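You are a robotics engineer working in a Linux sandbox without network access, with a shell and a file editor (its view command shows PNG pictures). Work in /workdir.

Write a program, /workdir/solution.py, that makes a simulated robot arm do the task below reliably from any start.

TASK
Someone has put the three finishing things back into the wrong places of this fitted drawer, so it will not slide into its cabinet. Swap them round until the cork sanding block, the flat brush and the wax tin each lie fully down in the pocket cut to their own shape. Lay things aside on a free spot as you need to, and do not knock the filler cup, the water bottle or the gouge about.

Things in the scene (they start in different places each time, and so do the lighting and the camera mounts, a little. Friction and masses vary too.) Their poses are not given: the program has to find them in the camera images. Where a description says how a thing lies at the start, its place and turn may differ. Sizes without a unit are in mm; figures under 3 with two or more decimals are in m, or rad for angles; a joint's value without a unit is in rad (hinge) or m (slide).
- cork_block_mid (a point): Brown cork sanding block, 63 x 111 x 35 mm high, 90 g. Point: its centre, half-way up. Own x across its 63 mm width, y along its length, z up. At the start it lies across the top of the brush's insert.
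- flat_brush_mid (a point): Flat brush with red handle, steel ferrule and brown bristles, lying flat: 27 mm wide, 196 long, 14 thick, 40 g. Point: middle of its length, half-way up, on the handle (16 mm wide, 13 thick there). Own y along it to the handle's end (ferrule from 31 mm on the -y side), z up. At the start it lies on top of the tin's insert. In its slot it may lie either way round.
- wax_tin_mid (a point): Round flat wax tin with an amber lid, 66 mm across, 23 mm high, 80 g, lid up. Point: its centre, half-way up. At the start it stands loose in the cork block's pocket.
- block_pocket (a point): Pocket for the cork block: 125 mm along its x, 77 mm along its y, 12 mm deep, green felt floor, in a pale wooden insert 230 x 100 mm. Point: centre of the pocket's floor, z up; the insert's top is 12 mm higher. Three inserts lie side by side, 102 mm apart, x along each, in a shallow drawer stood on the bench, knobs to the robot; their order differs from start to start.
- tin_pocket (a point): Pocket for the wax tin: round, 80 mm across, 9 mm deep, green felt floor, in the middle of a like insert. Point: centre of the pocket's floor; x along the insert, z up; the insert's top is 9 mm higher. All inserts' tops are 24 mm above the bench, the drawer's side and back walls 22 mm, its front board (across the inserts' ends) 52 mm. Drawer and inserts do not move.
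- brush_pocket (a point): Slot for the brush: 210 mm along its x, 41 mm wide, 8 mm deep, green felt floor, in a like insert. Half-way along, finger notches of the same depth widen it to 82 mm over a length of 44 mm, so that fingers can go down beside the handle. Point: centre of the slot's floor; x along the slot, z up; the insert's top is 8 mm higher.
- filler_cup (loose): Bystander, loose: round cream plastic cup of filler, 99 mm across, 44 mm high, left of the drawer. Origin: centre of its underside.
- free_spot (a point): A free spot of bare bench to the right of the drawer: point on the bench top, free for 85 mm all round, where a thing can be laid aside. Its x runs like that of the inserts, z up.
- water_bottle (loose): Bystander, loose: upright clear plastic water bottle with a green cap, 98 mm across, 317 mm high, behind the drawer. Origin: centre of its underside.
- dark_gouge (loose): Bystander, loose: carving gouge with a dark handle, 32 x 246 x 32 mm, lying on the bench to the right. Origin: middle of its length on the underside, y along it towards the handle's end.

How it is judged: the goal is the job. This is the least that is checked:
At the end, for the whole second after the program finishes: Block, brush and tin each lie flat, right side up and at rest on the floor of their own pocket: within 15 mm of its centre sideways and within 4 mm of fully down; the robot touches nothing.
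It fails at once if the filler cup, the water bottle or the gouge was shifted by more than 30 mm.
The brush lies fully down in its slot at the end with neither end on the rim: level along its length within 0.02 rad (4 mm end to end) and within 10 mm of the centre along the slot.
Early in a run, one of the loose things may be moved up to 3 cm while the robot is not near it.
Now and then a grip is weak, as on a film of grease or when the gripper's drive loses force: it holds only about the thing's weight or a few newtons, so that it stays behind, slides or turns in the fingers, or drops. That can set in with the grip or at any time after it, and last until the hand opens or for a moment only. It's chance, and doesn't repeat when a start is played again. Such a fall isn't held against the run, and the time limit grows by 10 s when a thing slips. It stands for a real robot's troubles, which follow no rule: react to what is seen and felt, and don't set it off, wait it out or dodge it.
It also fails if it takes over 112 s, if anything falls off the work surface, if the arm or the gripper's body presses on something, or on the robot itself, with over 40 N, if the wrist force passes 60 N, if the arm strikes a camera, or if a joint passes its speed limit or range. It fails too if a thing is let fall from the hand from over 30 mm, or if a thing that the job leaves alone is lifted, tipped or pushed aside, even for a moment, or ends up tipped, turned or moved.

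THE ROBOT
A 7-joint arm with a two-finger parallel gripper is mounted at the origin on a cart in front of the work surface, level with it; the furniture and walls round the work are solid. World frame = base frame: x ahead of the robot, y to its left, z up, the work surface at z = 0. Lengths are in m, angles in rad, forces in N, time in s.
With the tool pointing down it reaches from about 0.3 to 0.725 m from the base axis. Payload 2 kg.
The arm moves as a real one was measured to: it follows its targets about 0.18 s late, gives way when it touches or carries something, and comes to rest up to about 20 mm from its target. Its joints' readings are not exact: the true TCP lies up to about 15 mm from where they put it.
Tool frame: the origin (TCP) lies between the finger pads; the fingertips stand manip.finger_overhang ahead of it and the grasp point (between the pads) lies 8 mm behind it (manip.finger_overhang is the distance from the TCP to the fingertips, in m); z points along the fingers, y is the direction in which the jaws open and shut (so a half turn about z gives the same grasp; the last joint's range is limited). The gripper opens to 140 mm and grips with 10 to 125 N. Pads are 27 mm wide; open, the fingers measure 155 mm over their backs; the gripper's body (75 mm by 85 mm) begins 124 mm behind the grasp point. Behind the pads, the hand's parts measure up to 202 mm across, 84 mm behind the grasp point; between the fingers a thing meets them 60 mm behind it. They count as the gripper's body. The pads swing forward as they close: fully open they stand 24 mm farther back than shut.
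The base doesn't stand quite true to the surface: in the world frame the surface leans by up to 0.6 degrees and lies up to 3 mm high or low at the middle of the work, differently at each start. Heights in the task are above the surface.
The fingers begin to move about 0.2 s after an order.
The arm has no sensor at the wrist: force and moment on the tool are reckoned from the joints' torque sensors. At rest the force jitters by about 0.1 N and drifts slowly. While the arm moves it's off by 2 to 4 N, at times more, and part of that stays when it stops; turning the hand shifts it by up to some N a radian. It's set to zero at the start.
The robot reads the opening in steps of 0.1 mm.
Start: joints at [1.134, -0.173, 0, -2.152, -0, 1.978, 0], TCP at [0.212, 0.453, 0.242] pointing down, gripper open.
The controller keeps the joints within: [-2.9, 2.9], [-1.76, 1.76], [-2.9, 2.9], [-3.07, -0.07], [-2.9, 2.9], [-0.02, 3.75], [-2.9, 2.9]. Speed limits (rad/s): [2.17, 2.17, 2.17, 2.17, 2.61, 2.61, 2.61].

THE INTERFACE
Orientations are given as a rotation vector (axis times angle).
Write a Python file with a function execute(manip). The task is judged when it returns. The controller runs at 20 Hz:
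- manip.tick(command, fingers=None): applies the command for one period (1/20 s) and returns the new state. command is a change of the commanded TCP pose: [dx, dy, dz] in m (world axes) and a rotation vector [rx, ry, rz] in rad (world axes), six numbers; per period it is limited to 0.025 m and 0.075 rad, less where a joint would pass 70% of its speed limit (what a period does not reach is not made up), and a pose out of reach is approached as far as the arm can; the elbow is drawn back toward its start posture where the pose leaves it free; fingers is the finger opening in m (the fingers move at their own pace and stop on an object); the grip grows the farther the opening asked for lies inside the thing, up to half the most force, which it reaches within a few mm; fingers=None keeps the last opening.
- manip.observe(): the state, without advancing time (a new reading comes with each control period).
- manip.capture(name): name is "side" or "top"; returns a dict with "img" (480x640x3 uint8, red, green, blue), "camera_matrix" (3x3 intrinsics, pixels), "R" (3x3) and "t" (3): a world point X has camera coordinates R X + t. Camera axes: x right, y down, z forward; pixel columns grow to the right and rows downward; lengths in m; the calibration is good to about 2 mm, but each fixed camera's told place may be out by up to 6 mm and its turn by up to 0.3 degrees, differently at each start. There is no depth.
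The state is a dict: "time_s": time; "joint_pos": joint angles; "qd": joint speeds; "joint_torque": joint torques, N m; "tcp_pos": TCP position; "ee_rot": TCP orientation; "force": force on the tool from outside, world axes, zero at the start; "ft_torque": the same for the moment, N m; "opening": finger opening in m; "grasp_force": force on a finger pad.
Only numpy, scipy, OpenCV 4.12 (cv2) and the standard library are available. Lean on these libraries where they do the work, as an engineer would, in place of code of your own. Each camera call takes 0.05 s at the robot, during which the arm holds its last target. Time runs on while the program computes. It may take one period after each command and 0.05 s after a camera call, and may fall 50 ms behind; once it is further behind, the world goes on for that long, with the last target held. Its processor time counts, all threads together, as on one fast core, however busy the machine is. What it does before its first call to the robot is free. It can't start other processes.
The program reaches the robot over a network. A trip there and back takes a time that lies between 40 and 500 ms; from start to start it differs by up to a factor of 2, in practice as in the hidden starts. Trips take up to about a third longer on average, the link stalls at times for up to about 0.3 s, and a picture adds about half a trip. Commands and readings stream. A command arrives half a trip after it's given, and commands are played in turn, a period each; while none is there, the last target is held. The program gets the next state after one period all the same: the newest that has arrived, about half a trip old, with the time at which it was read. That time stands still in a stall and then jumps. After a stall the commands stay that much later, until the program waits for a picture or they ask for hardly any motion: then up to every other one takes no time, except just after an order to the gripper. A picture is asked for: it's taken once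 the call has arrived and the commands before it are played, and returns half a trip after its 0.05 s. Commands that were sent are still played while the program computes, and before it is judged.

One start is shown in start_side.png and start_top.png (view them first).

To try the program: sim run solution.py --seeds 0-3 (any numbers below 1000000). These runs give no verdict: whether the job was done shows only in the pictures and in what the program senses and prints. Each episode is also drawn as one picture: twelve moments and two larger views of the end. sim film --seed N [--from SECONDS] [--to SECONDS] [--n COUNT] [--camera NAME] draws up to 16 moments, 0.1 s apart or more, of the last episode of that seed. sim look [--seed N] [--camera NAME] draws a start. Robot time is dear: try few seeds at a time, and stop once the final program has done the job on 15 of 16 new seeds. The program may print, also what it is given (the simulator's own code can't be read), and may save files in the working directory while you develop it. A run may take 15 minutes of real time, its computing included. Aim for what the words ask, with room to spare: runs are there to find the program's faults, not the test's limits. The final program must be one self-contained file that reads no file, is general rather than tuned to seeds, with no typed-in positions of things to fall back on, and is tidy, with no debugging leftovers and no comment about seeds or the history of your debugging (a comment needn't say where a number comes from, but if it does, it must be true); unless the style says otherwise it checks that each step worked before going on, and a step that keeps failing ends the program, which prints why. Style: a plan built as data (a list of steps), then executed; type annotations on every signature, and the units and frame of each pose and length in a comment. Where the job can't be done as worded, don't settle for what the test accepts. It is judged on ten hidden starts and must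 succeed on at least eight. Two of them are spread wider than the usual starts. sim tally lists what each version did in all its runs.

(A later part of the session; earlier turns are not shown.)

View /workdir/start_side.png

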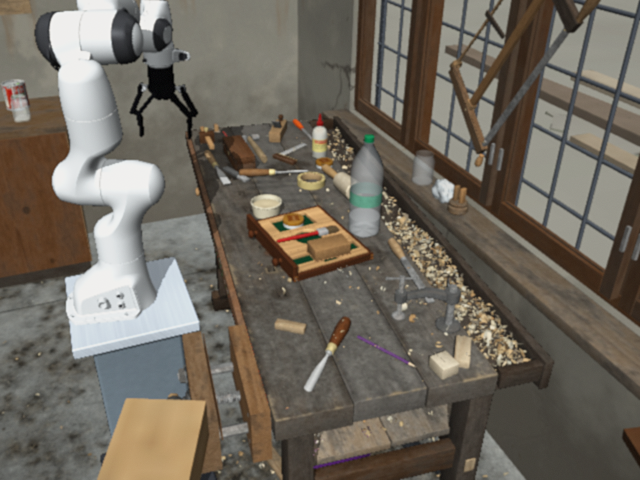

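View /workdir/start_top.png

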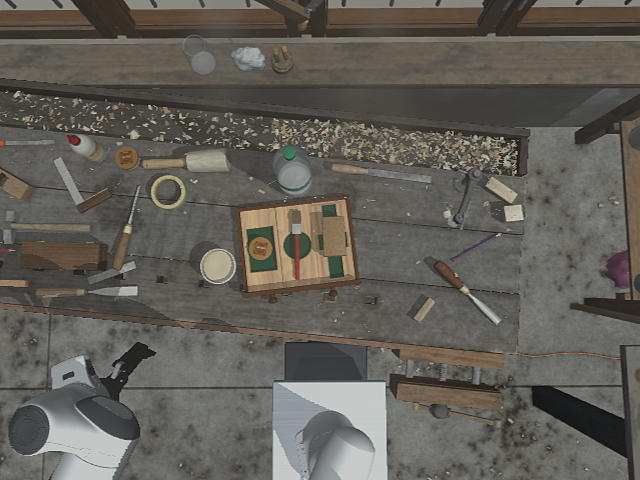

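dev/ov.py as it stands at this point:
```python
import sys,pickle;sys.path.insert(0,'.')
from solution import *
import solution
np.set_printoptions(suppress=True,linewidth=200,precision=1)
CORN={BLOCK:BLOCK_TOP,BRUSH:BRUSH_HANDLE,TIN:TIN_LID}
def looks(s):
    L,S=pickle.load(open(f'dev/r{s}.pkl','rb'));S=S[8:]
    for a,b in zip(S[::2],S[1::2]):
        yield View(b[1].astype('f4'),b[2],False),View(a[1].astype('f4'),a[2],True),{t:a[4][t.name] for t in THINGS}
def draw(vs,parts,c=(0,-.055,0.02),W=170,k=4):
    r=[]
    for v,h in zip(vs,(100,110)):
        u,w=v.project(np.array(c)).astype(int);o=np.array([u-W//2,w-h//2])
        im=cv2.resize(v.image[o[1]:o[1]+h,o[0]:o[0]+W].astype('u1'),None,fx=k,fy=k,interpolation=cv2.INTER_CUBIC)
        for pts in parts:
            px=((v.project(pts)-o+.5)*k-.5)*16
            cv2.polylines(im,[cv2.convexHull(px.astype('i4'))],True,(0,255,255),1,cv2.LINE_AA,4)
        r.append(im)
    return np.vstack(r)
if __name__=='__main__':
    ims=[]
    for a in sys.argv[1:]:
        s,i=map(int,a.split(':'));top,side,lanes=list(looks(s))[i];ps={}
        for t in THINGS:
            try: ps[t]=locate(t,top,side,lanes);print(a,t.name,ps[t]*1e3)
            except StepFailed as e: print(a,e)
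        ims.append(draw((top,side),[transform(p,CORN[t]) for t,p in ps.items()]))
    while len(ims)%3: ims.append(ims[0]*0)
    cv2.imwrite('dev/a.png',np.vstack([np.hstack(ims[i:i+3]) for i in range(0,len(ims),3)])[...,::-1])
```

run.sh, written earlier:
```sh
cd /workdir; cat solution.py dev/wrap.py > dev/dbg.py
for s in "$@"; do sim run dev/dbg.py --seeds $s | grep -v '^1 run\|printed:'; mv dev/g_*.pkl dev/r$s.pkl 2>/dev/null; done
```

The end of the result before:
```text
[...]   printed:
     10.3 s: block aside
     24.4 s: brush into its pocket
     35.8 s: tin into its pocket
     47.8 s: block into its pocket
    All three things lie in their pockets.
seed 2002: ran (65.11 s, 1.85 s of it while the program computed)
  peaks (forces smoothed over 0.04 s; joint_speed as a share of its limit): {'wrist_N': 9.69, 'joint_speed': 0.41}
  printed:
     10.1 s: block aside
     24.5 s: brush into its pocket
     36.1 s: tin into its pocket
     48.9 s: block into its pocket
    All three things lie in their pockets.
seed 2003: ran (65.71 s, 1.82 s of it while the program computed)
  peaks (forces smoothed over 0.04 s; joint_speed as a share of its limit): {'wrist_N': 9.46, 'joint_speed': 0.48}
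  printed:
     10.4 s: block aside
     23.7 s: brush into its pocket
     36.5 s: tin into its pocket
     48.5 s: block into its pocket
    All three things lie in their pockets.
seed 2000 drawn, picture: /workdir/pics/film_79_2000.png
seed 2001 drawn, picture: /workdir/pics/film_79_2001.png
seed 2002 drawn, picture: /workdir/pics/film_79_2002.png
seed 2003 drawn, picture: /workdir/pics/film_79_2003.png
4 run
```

```bash
cd /workdir; for r in 2004-2007 2008-2011 2012-2015; do sim run solution.py --seeds $r | grep -v 'printed:\|drawn'; done
python3 - <<'E'
import cv2,glob,numpy as np
ims=[]
for s in range(2000,2016):
    im=cv2.imread(glob.glob(f'pics/film_*_{s}.png')[0])[675:,:600]
    c=cv2.resize(im[165:335,150:410],None,fx=1.9,fy=1.9,interpolation=cv2.INTER_CUBIC);cv2.putText(c,str(s),(5,20),0,.7,(0,255,255),2);ims.append(c)
cv2.imwrite('dev/a.png',np.vstack([np.hstack(ims[i:i+4]) for i in range(0,16,4)]))
ims=[]
for s in range(2000,2016):
    im=cv2.imread(glob.glob(f'pics/film_*_{s}.png')[0])[675:,600:]
    c=cv2.resize(im[165:290,205:385],None,fx=2.75,fy=2.75,interpolation=cv2.INTER_CUBIC);cv2.putText(c,str(s),(5,20),0,.7,(0,255,255),2);ims.append(c)
cv2.imwrite('dev/b.png',np.vstack([np.hstack(ims[i:i+4]) for i in range(0,16,4)]))
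E
```

View /workdir/dev/a.png

View /workdir/dev/b.png

```text
seed 2004: ran (66.51 s, 1.88 s of it while the program computed)
  peaks (forces smoothed over 0.04 s; joint_speed as a share of its limit): {'wrist_N': 10.27, 'joint_speed': 0.4}
     10.7 s: block aside
     25.6 s: brush into its pocket
     37.2 s: tin into its pocket
     48.9 s: block into its pocket
    All three things lie in their pockets.
seed 2005: ran (71.89 s, 2.12 s of it while the program computed)
  peaks (forces smoothed over 0.04 s; joint_speed as a share of its limit): {'wrist_N': 10.97, 'joint_speed': 0.5}
      9.9 s: block aside
     24.2 s: brush into its pocket
     36.4 s: tin into its pocket
    the tin slipped out of the fingers
     44.5 s: tin into its pocket
     56.7 s: block into its pocket
    All three things lie in their pockets.
seed 2006: ran (63.77 s, 1.85 s of it while the program computed)
  peaks (forces smoothed over 0.04 s; joint_speed as a share of its limit): {'wrist_N': 10.35, 'joint_speed': 0.46}
     10.5 s: block aside
     22.8 s: brush into its pocket
     34.8 s: tin into its pocket
     47.3 s: block into its pocket
    All three things lie in their pockets.
seed 2007: ran (62.64 s, 1.85 s of it while the program computed)
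  peaks (forces smoothed over 0.04 s; joint_speed as a share of its limit): {'wrist_N': 14.79, 'joint_speed': 0.4}
     10.3 s: block aside
     23.9 s: brush into its pocket
     34.9 s: tin into its pocket
     45.6 s: block into its pocket
    All three things lie in their pockets.
4 run
seed 2008: ran (63.81 s, 1.92 s of it while the program computed)
  peaks (forces smoothed over 0.04 s; joint_speed as a share of its limit): {'wrist_N': 8.21, 'joint_speed': 0.41}
     10.2 s: block aside
     25.8 s: brush into its pocket
     39.3 s: tin into its pocket
     49.7 s: block into its pocket
    All three things lie in their pockets.
seed 2009: ran (63.76 s, 1.88 s of it while the program computed)
  peaks (forces smoothed over 0.04 s; joint_speed as a share of its limit): {'wrist_N': 10.22, 'joint_speed': 0.37}
     10.7 s: block aside
     24.9 s: brush into its pocket
     36.2 s: tin into its pocket
     48.1 s: block into its pocket
    All three things lie in their pockets.
seed 2010: ran (66.6 s, 2.12 s of it while the program computed)
  peaks (forces smoothed over 0.04 s; joint_speed as a share of its limit): {'wrist_N': 11.48, 'joint_speed': 0.45}
     10.0 s: block aside
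     24.9 s: brush into its pocket
    the block is not to be seen lying right side up
     38.3 s: block aside
    the block cannot be found
     39.8 s: tin into its pocket
     50.7 s: block into its pocket
    All three things lie in their pockets.
seed 2011: ran (68.95 s, 2.14 s of it while the program computed)
  peaks (forces smoothed over 0.04 s; joint_speed as a share of its limit): {'wrist_N': 10.1, 'joint_speed': 0.42}
     10.1 s: block aside
     23.0 s: brush into its pocket
    the brush slipped out of the fingers
     30.6 s: brush into its pocket
     42.3 s: tin into its pocket
     53.9 s: block into its pocket
    All three things lie in their pockets.
4 run
seed 2012: ran (61.76 s, 1.85 s of it while the program computed)
  peaks (forces smoothed over 0.04 s; joint_speed as a share of its limit): {'wrist_N': 9.62, 'joint_speed': 0.42}
     10.2 s: block aside
     23.7 s: brush into its pocket
     35.5 s: tin into its pocket
     47.3 s: block into its pocket
    All three things lie in their pockets.
seed 2013: ran (64.33 s, 1.82 s of it while the program computed)
  peaks (forces smoothed over 0.04 s; joint_speed as a share of its limit): {'wrist_N': 9.41, 'joint_speed': 0.46}
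     10.6 s: block aside
     23.7 s: brush into its pocket
     35.9 s: tin into its pocket
     48.1 s: block into its pocket
    All three things lie in their pockets.
seed 2014: ran (62.69 s, 1.82 s of it while the program computed)
  peaks (forces smoothed over 0.04 s; joint_speed as a share of its limit): {'wrist_N': 9.53, 'joint_speed': 0.42}
      9.9 s: block aside
     24.8 s: brush into its pocket
     36.3 s: tin into its pocket
     48.1 s: block into its pocket
    All three things lie in their pockets.
seed 2015: ran (65.21 s, 1.84 s of it while the program computed)
  peaks (forces smoothed over 0.04 s; joint_speed as a share of its limit): {'wrist_N': 10.24, 'joint_speed': 0.5}
      9.9 s: block aside
     24.4 s: brush into its pocket
     38.1 s: tin into its pocket
     49.5 s: block into its pocket
    All three things lie in their pockets.
4 run
```

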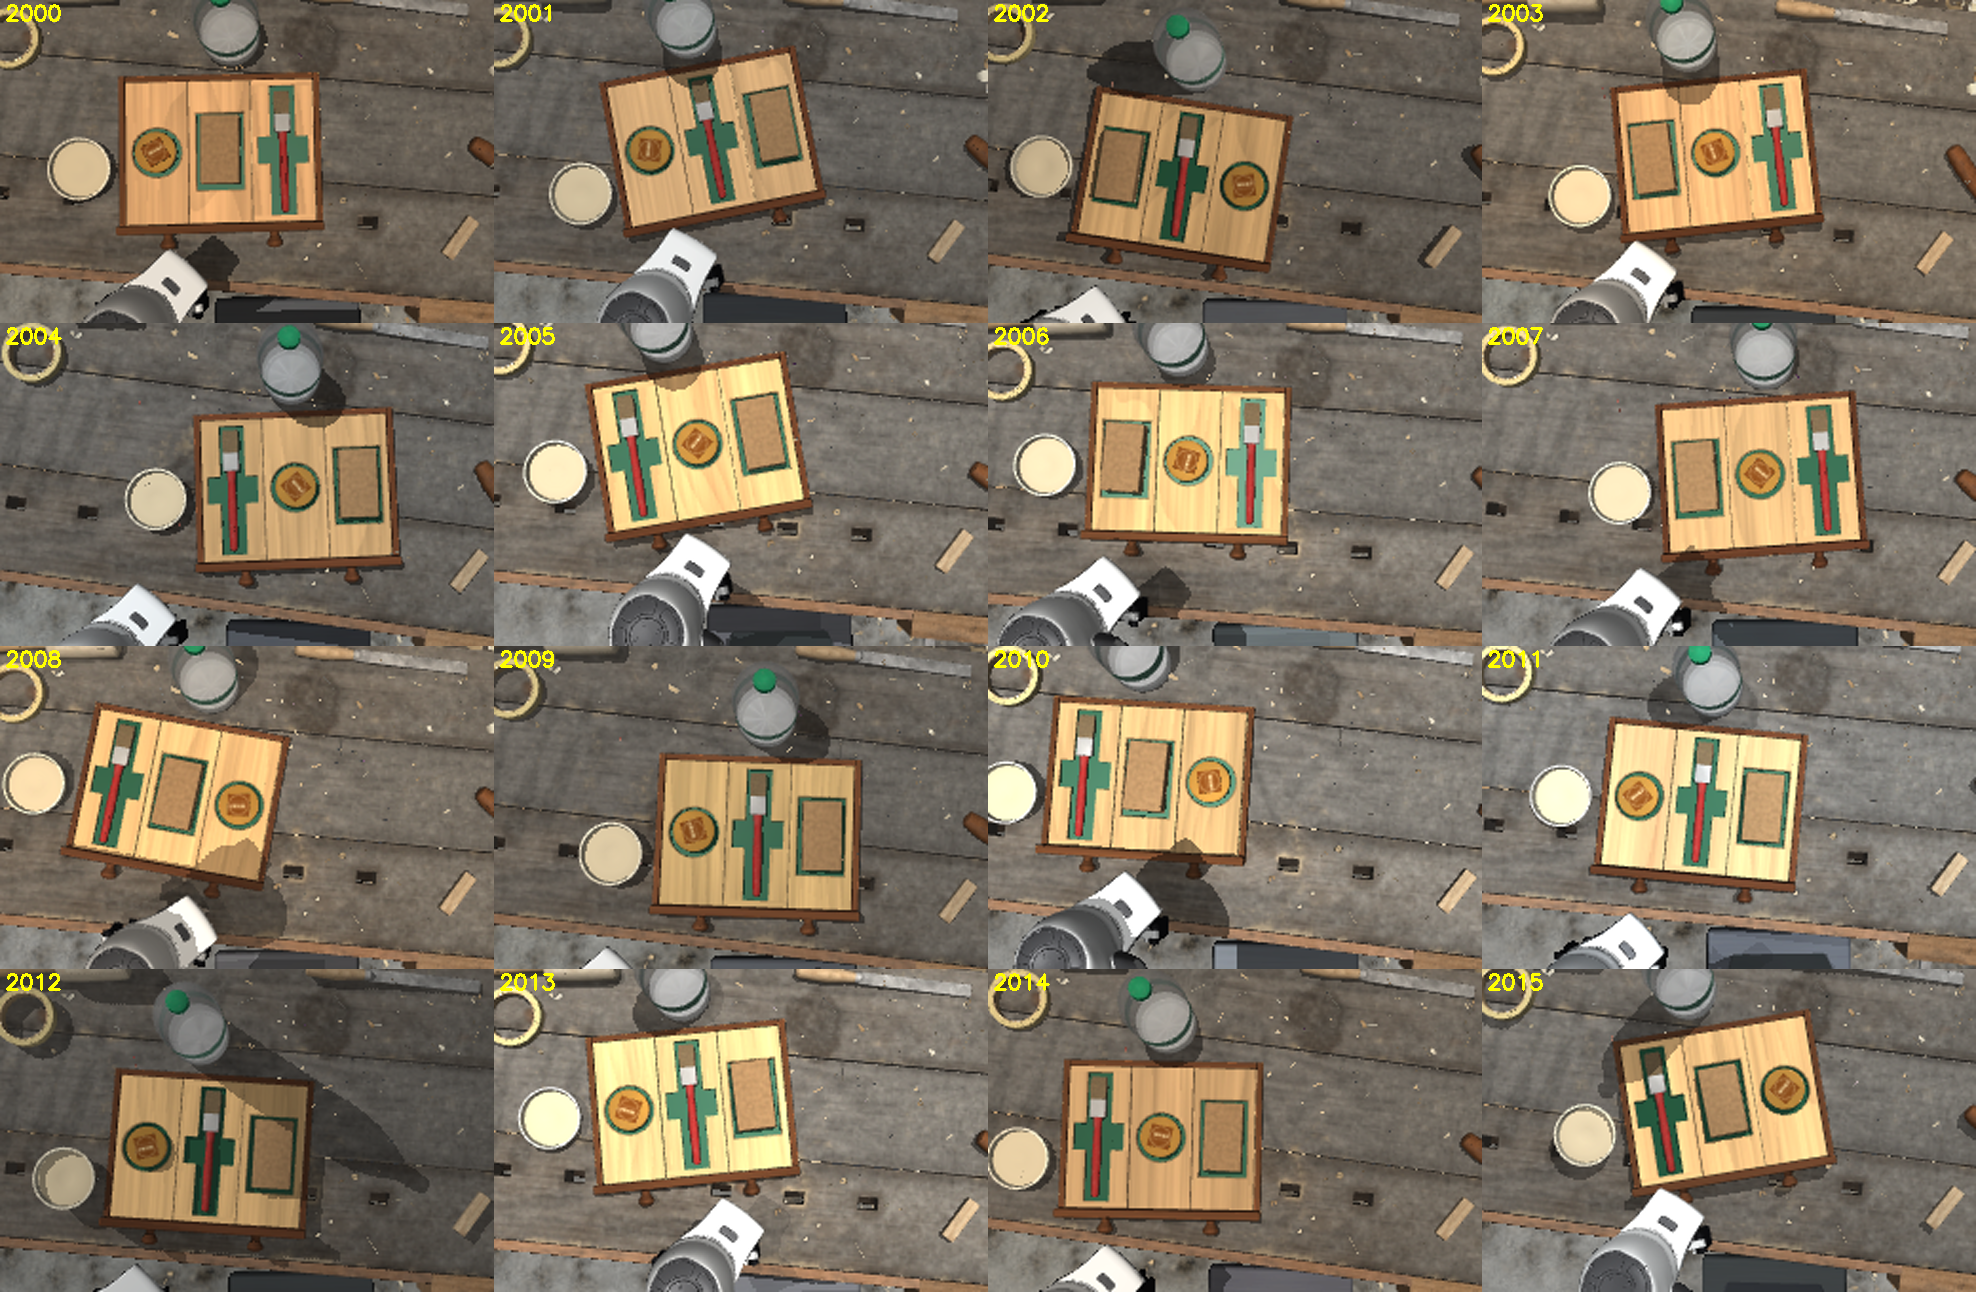

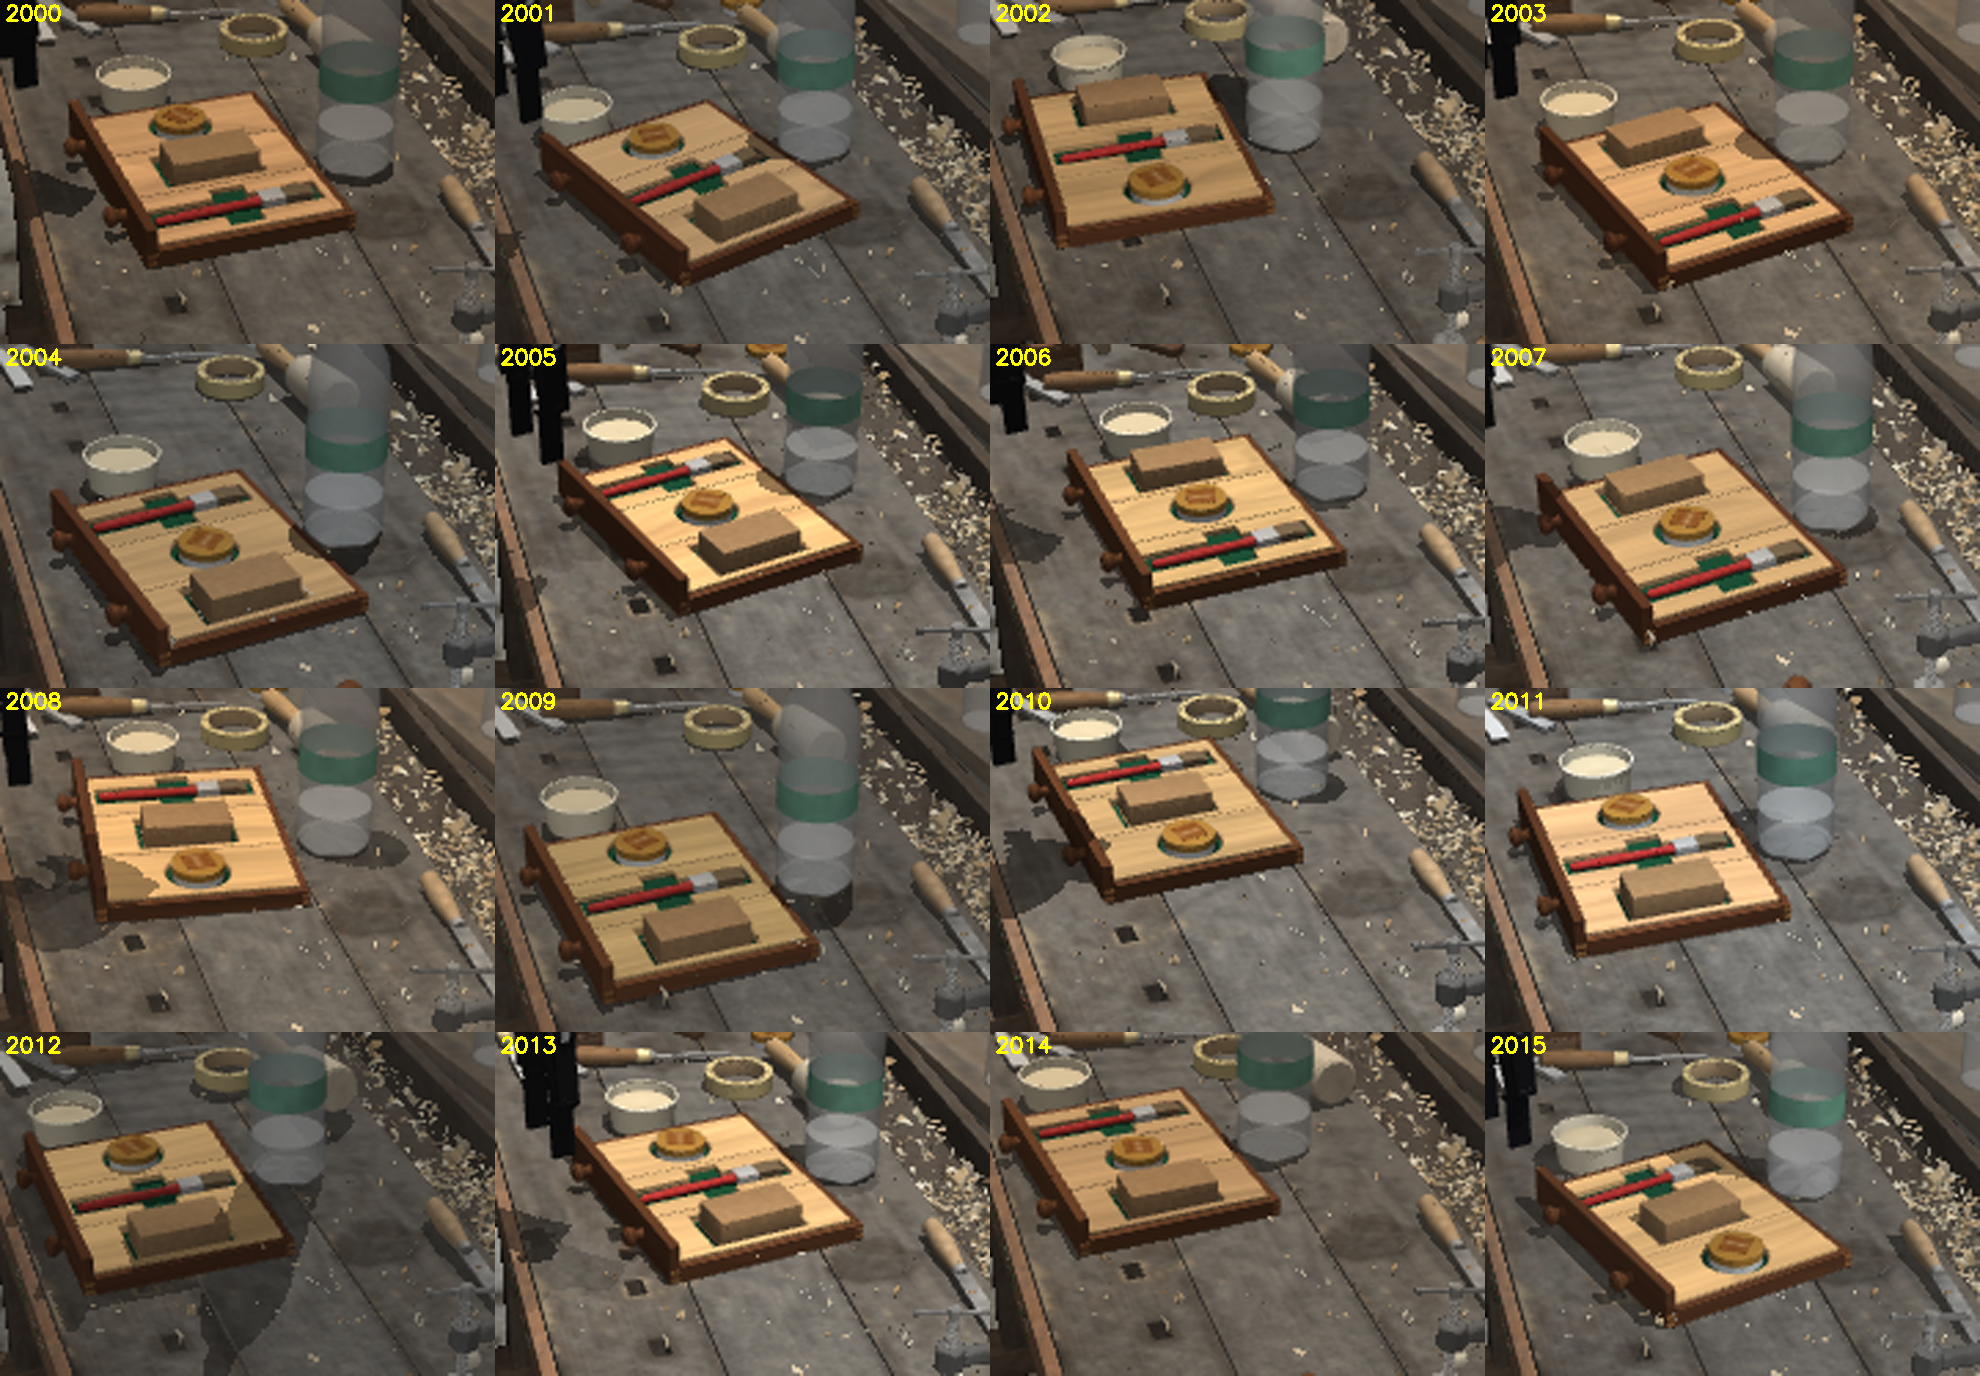

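```bash
cd /workdir; bash dev/run.sh 2010 | grep -v 'grasp\|put'; cat > dev/t9.py <<'E'
from ov import *
for i,(t,v,l) in enumerate(looks(2010)):
    p=search_block(t);pic=SEARCH.picture(t,.047);ins=np.all(np.abs(SEARCH.points())<INSERTS_HALF,axis=-1)
    c=t.sample(t.project(np.array([[[0,-.245,.035]]])))[0,0]
    print(i,p*1e3,np.percentile(pic[ins,1],80),c,np.array(ratios(c))*100)
E
python3 dev/t9.py; python3 dev/ov.py 2010:1 2010:2 2010:3 | grep block
```

View /workdir/dev/a.png

```text
  peaks (forces smoothed over 0.04 s; joint_speed as a share of its limit): {'wrist_N': 8.67, 'joint_speed': 0.45}
       drawer [517.1 231.6   0. ] lag 0.24 err [  2.8   8.8   5.4  -3.5   4.5 -24.1   0.   -3.9   1.4   4.5  -6.3  -0.3  -0.3] res [ 0.3 -0.1 -0.1  0.4  1.5  0.7 -0.6  1.4  0.5 -0.1 -0.1 -0.5]
       look block [ 13.  107.3   8.9  79.4  14.8   9.8] | brush [   0.8 -197.2   10.6   70.3  -70.5   -0. ] | tin [24.2 99.9 -5.2 -0.   0.  -0. ]
     10.1 s: block aside
       look block [  -3.6 -242.3  -12.    27.9   27.9   -1. ]
     24.9 s: brush into its pocket
       look brush [ -0.4   1.2  -0.6  -4.9 -56.7   0. ]
     38.2 s: tin into its pocket
       look tin [-0.6  1.3 -1.4 -0.   0.  -0. ]
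     49.1 s: block into its pocket
       look block [  3.    0.8   1.1 -54.5 -23.   76.3]
    All three things lie in their pockets.
seed 2010 drawn, picture: /workdir/pics/film_92_2010.png
0 [ 12.  108.    0.  104.7   0.    0. ] 177.37032 [108.  107.9 103.1] [99.9 95.7]
1 [  -6. -243.    0.   -0.    0.    0.] 176.83829 [164.9 135.7 104.2] [82.5 77.1]
2 [  -6. -243.    0.   -0.    0.    0.] 177.82501 [164.3 135.1 104. ] [82.4 77.4]
3 [  -6. -243.    0.   -0.    0.    0.] 177.19063 [164.6 135.6 104. ] [82.6 77. ]
4 [ 3.  0.  0. -0.  0.  0.] 177.9041 [107.3 107.1 103. ] [99.8 96.3]
2010:1 block [  -3.6 -242.3   17.5   27.9   27.9   -1. ]
2010:2 block [  -4.  -242.2   17.4   10.8   15.6   -1.4]
2010:3 block [  -3.6 -242.3   17.5   29.1   28.2   -0.3]
```

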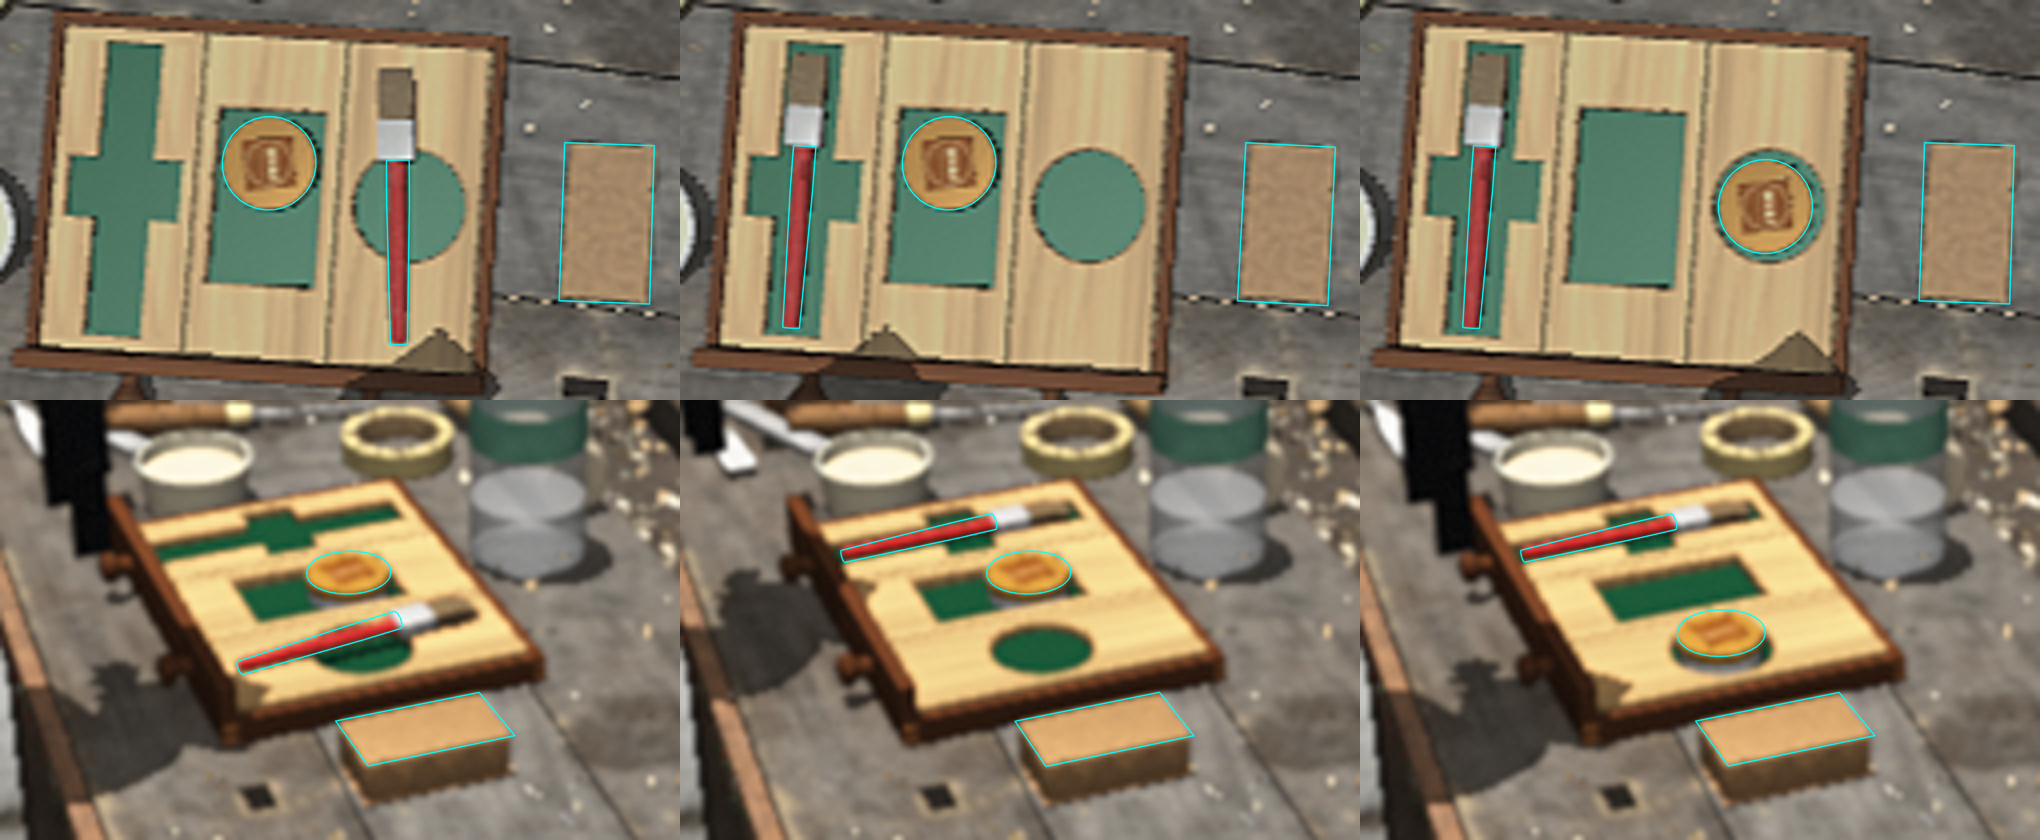

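```bash
cd /workdir && sim tally | tail -40; python3 -m py_compile solution.py && echo ok; wc -l solution.py; grep -n -i -E "seed|debug|open\(|imwrite|imread|np\.load|TODO" solution.py; grep -n "^import\|^from" solution.py
```

```text
versions 1-9: 64 runs
version 10, dev/dbg.py: 1 runs, on seeds 16; peak wrist force 13 N, highest fall 9 mm, largest shift of a thing to be left alone 0 mm
version 11, dev/dbg.py: 1 runs, on seeds 2; peak wrist force 12 N, highest fall 12 mm, largest shift of a thing to be left alone 0 mm
version 12, dev/dbg.py: 1 runs, on seeds 4; peak wrist force 10 N, highest fall 9 mm, largest shift of a thing to be left alone 0 mm
version 13, dev/dbg.py: 1 runs, on seeds 13; peak wrist force 13 N, highest fall 15 mm, largest shift of a thing to be left alone 0 mm
version 14, dev/dbg.py: 1 runs, on seeds 2; peak wrist force 9 N, highest fall 9 mm, largest shift of a thing to be left alone 0 mm
version 15, dev/dbg.py: 1 runs, on seeds 3; peak wrist force 9 N, highest fall 20 mm, largest shift of a thing to be left alone 0 mm
version 16, dev/dbg.py: 1 runs, on seeds 5; peak wrist force 10 N, highest fall 9 mm, largest shift of a thing to be left alone 0 mm
version 17, dev/dbg.py: 1 runs, on seeds 12; peak wrist force 12 N, highest fall 26 mm, largest shift of a thing to be left alone 0 mm
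version 18, dev/dbg.py: 1 runs, on seeds 3; peak wrist force 9 N, highest fall 11 mm, largest shift of a thing to be left alone 0 mm
version 19, dev/dbg.py: 1 runs, on seeds 14; peak wrist force 10 N, highest fall 4 mm, largest shift of a thing to be left alone 0 mm
version 20, dev/dbg.py: 2 runs, on seeds 123,2010; peak wrist force 9 N, highest fall 0 mm, largest shift of a thing to be left alone 0 mm
version 21, solution.py as it stands: 16 runs, on seeds 2000-2015; peak wrist force 15 N, highest fall 1 mm, largest shift of a thing to be left alone 0 mm
ok
1067 solution.py
9:from __future__ import annotations
11:import itertools
12:from collections import Counter, deque
13:from dataclasses import dataclass, field
14:from functools import partial
15:from typing import Any, Callable
17:import cv2
18:import numpy as np
19:from scipy.optimize import least_squares
20:from scipy.spatial.transform import Rotation
```

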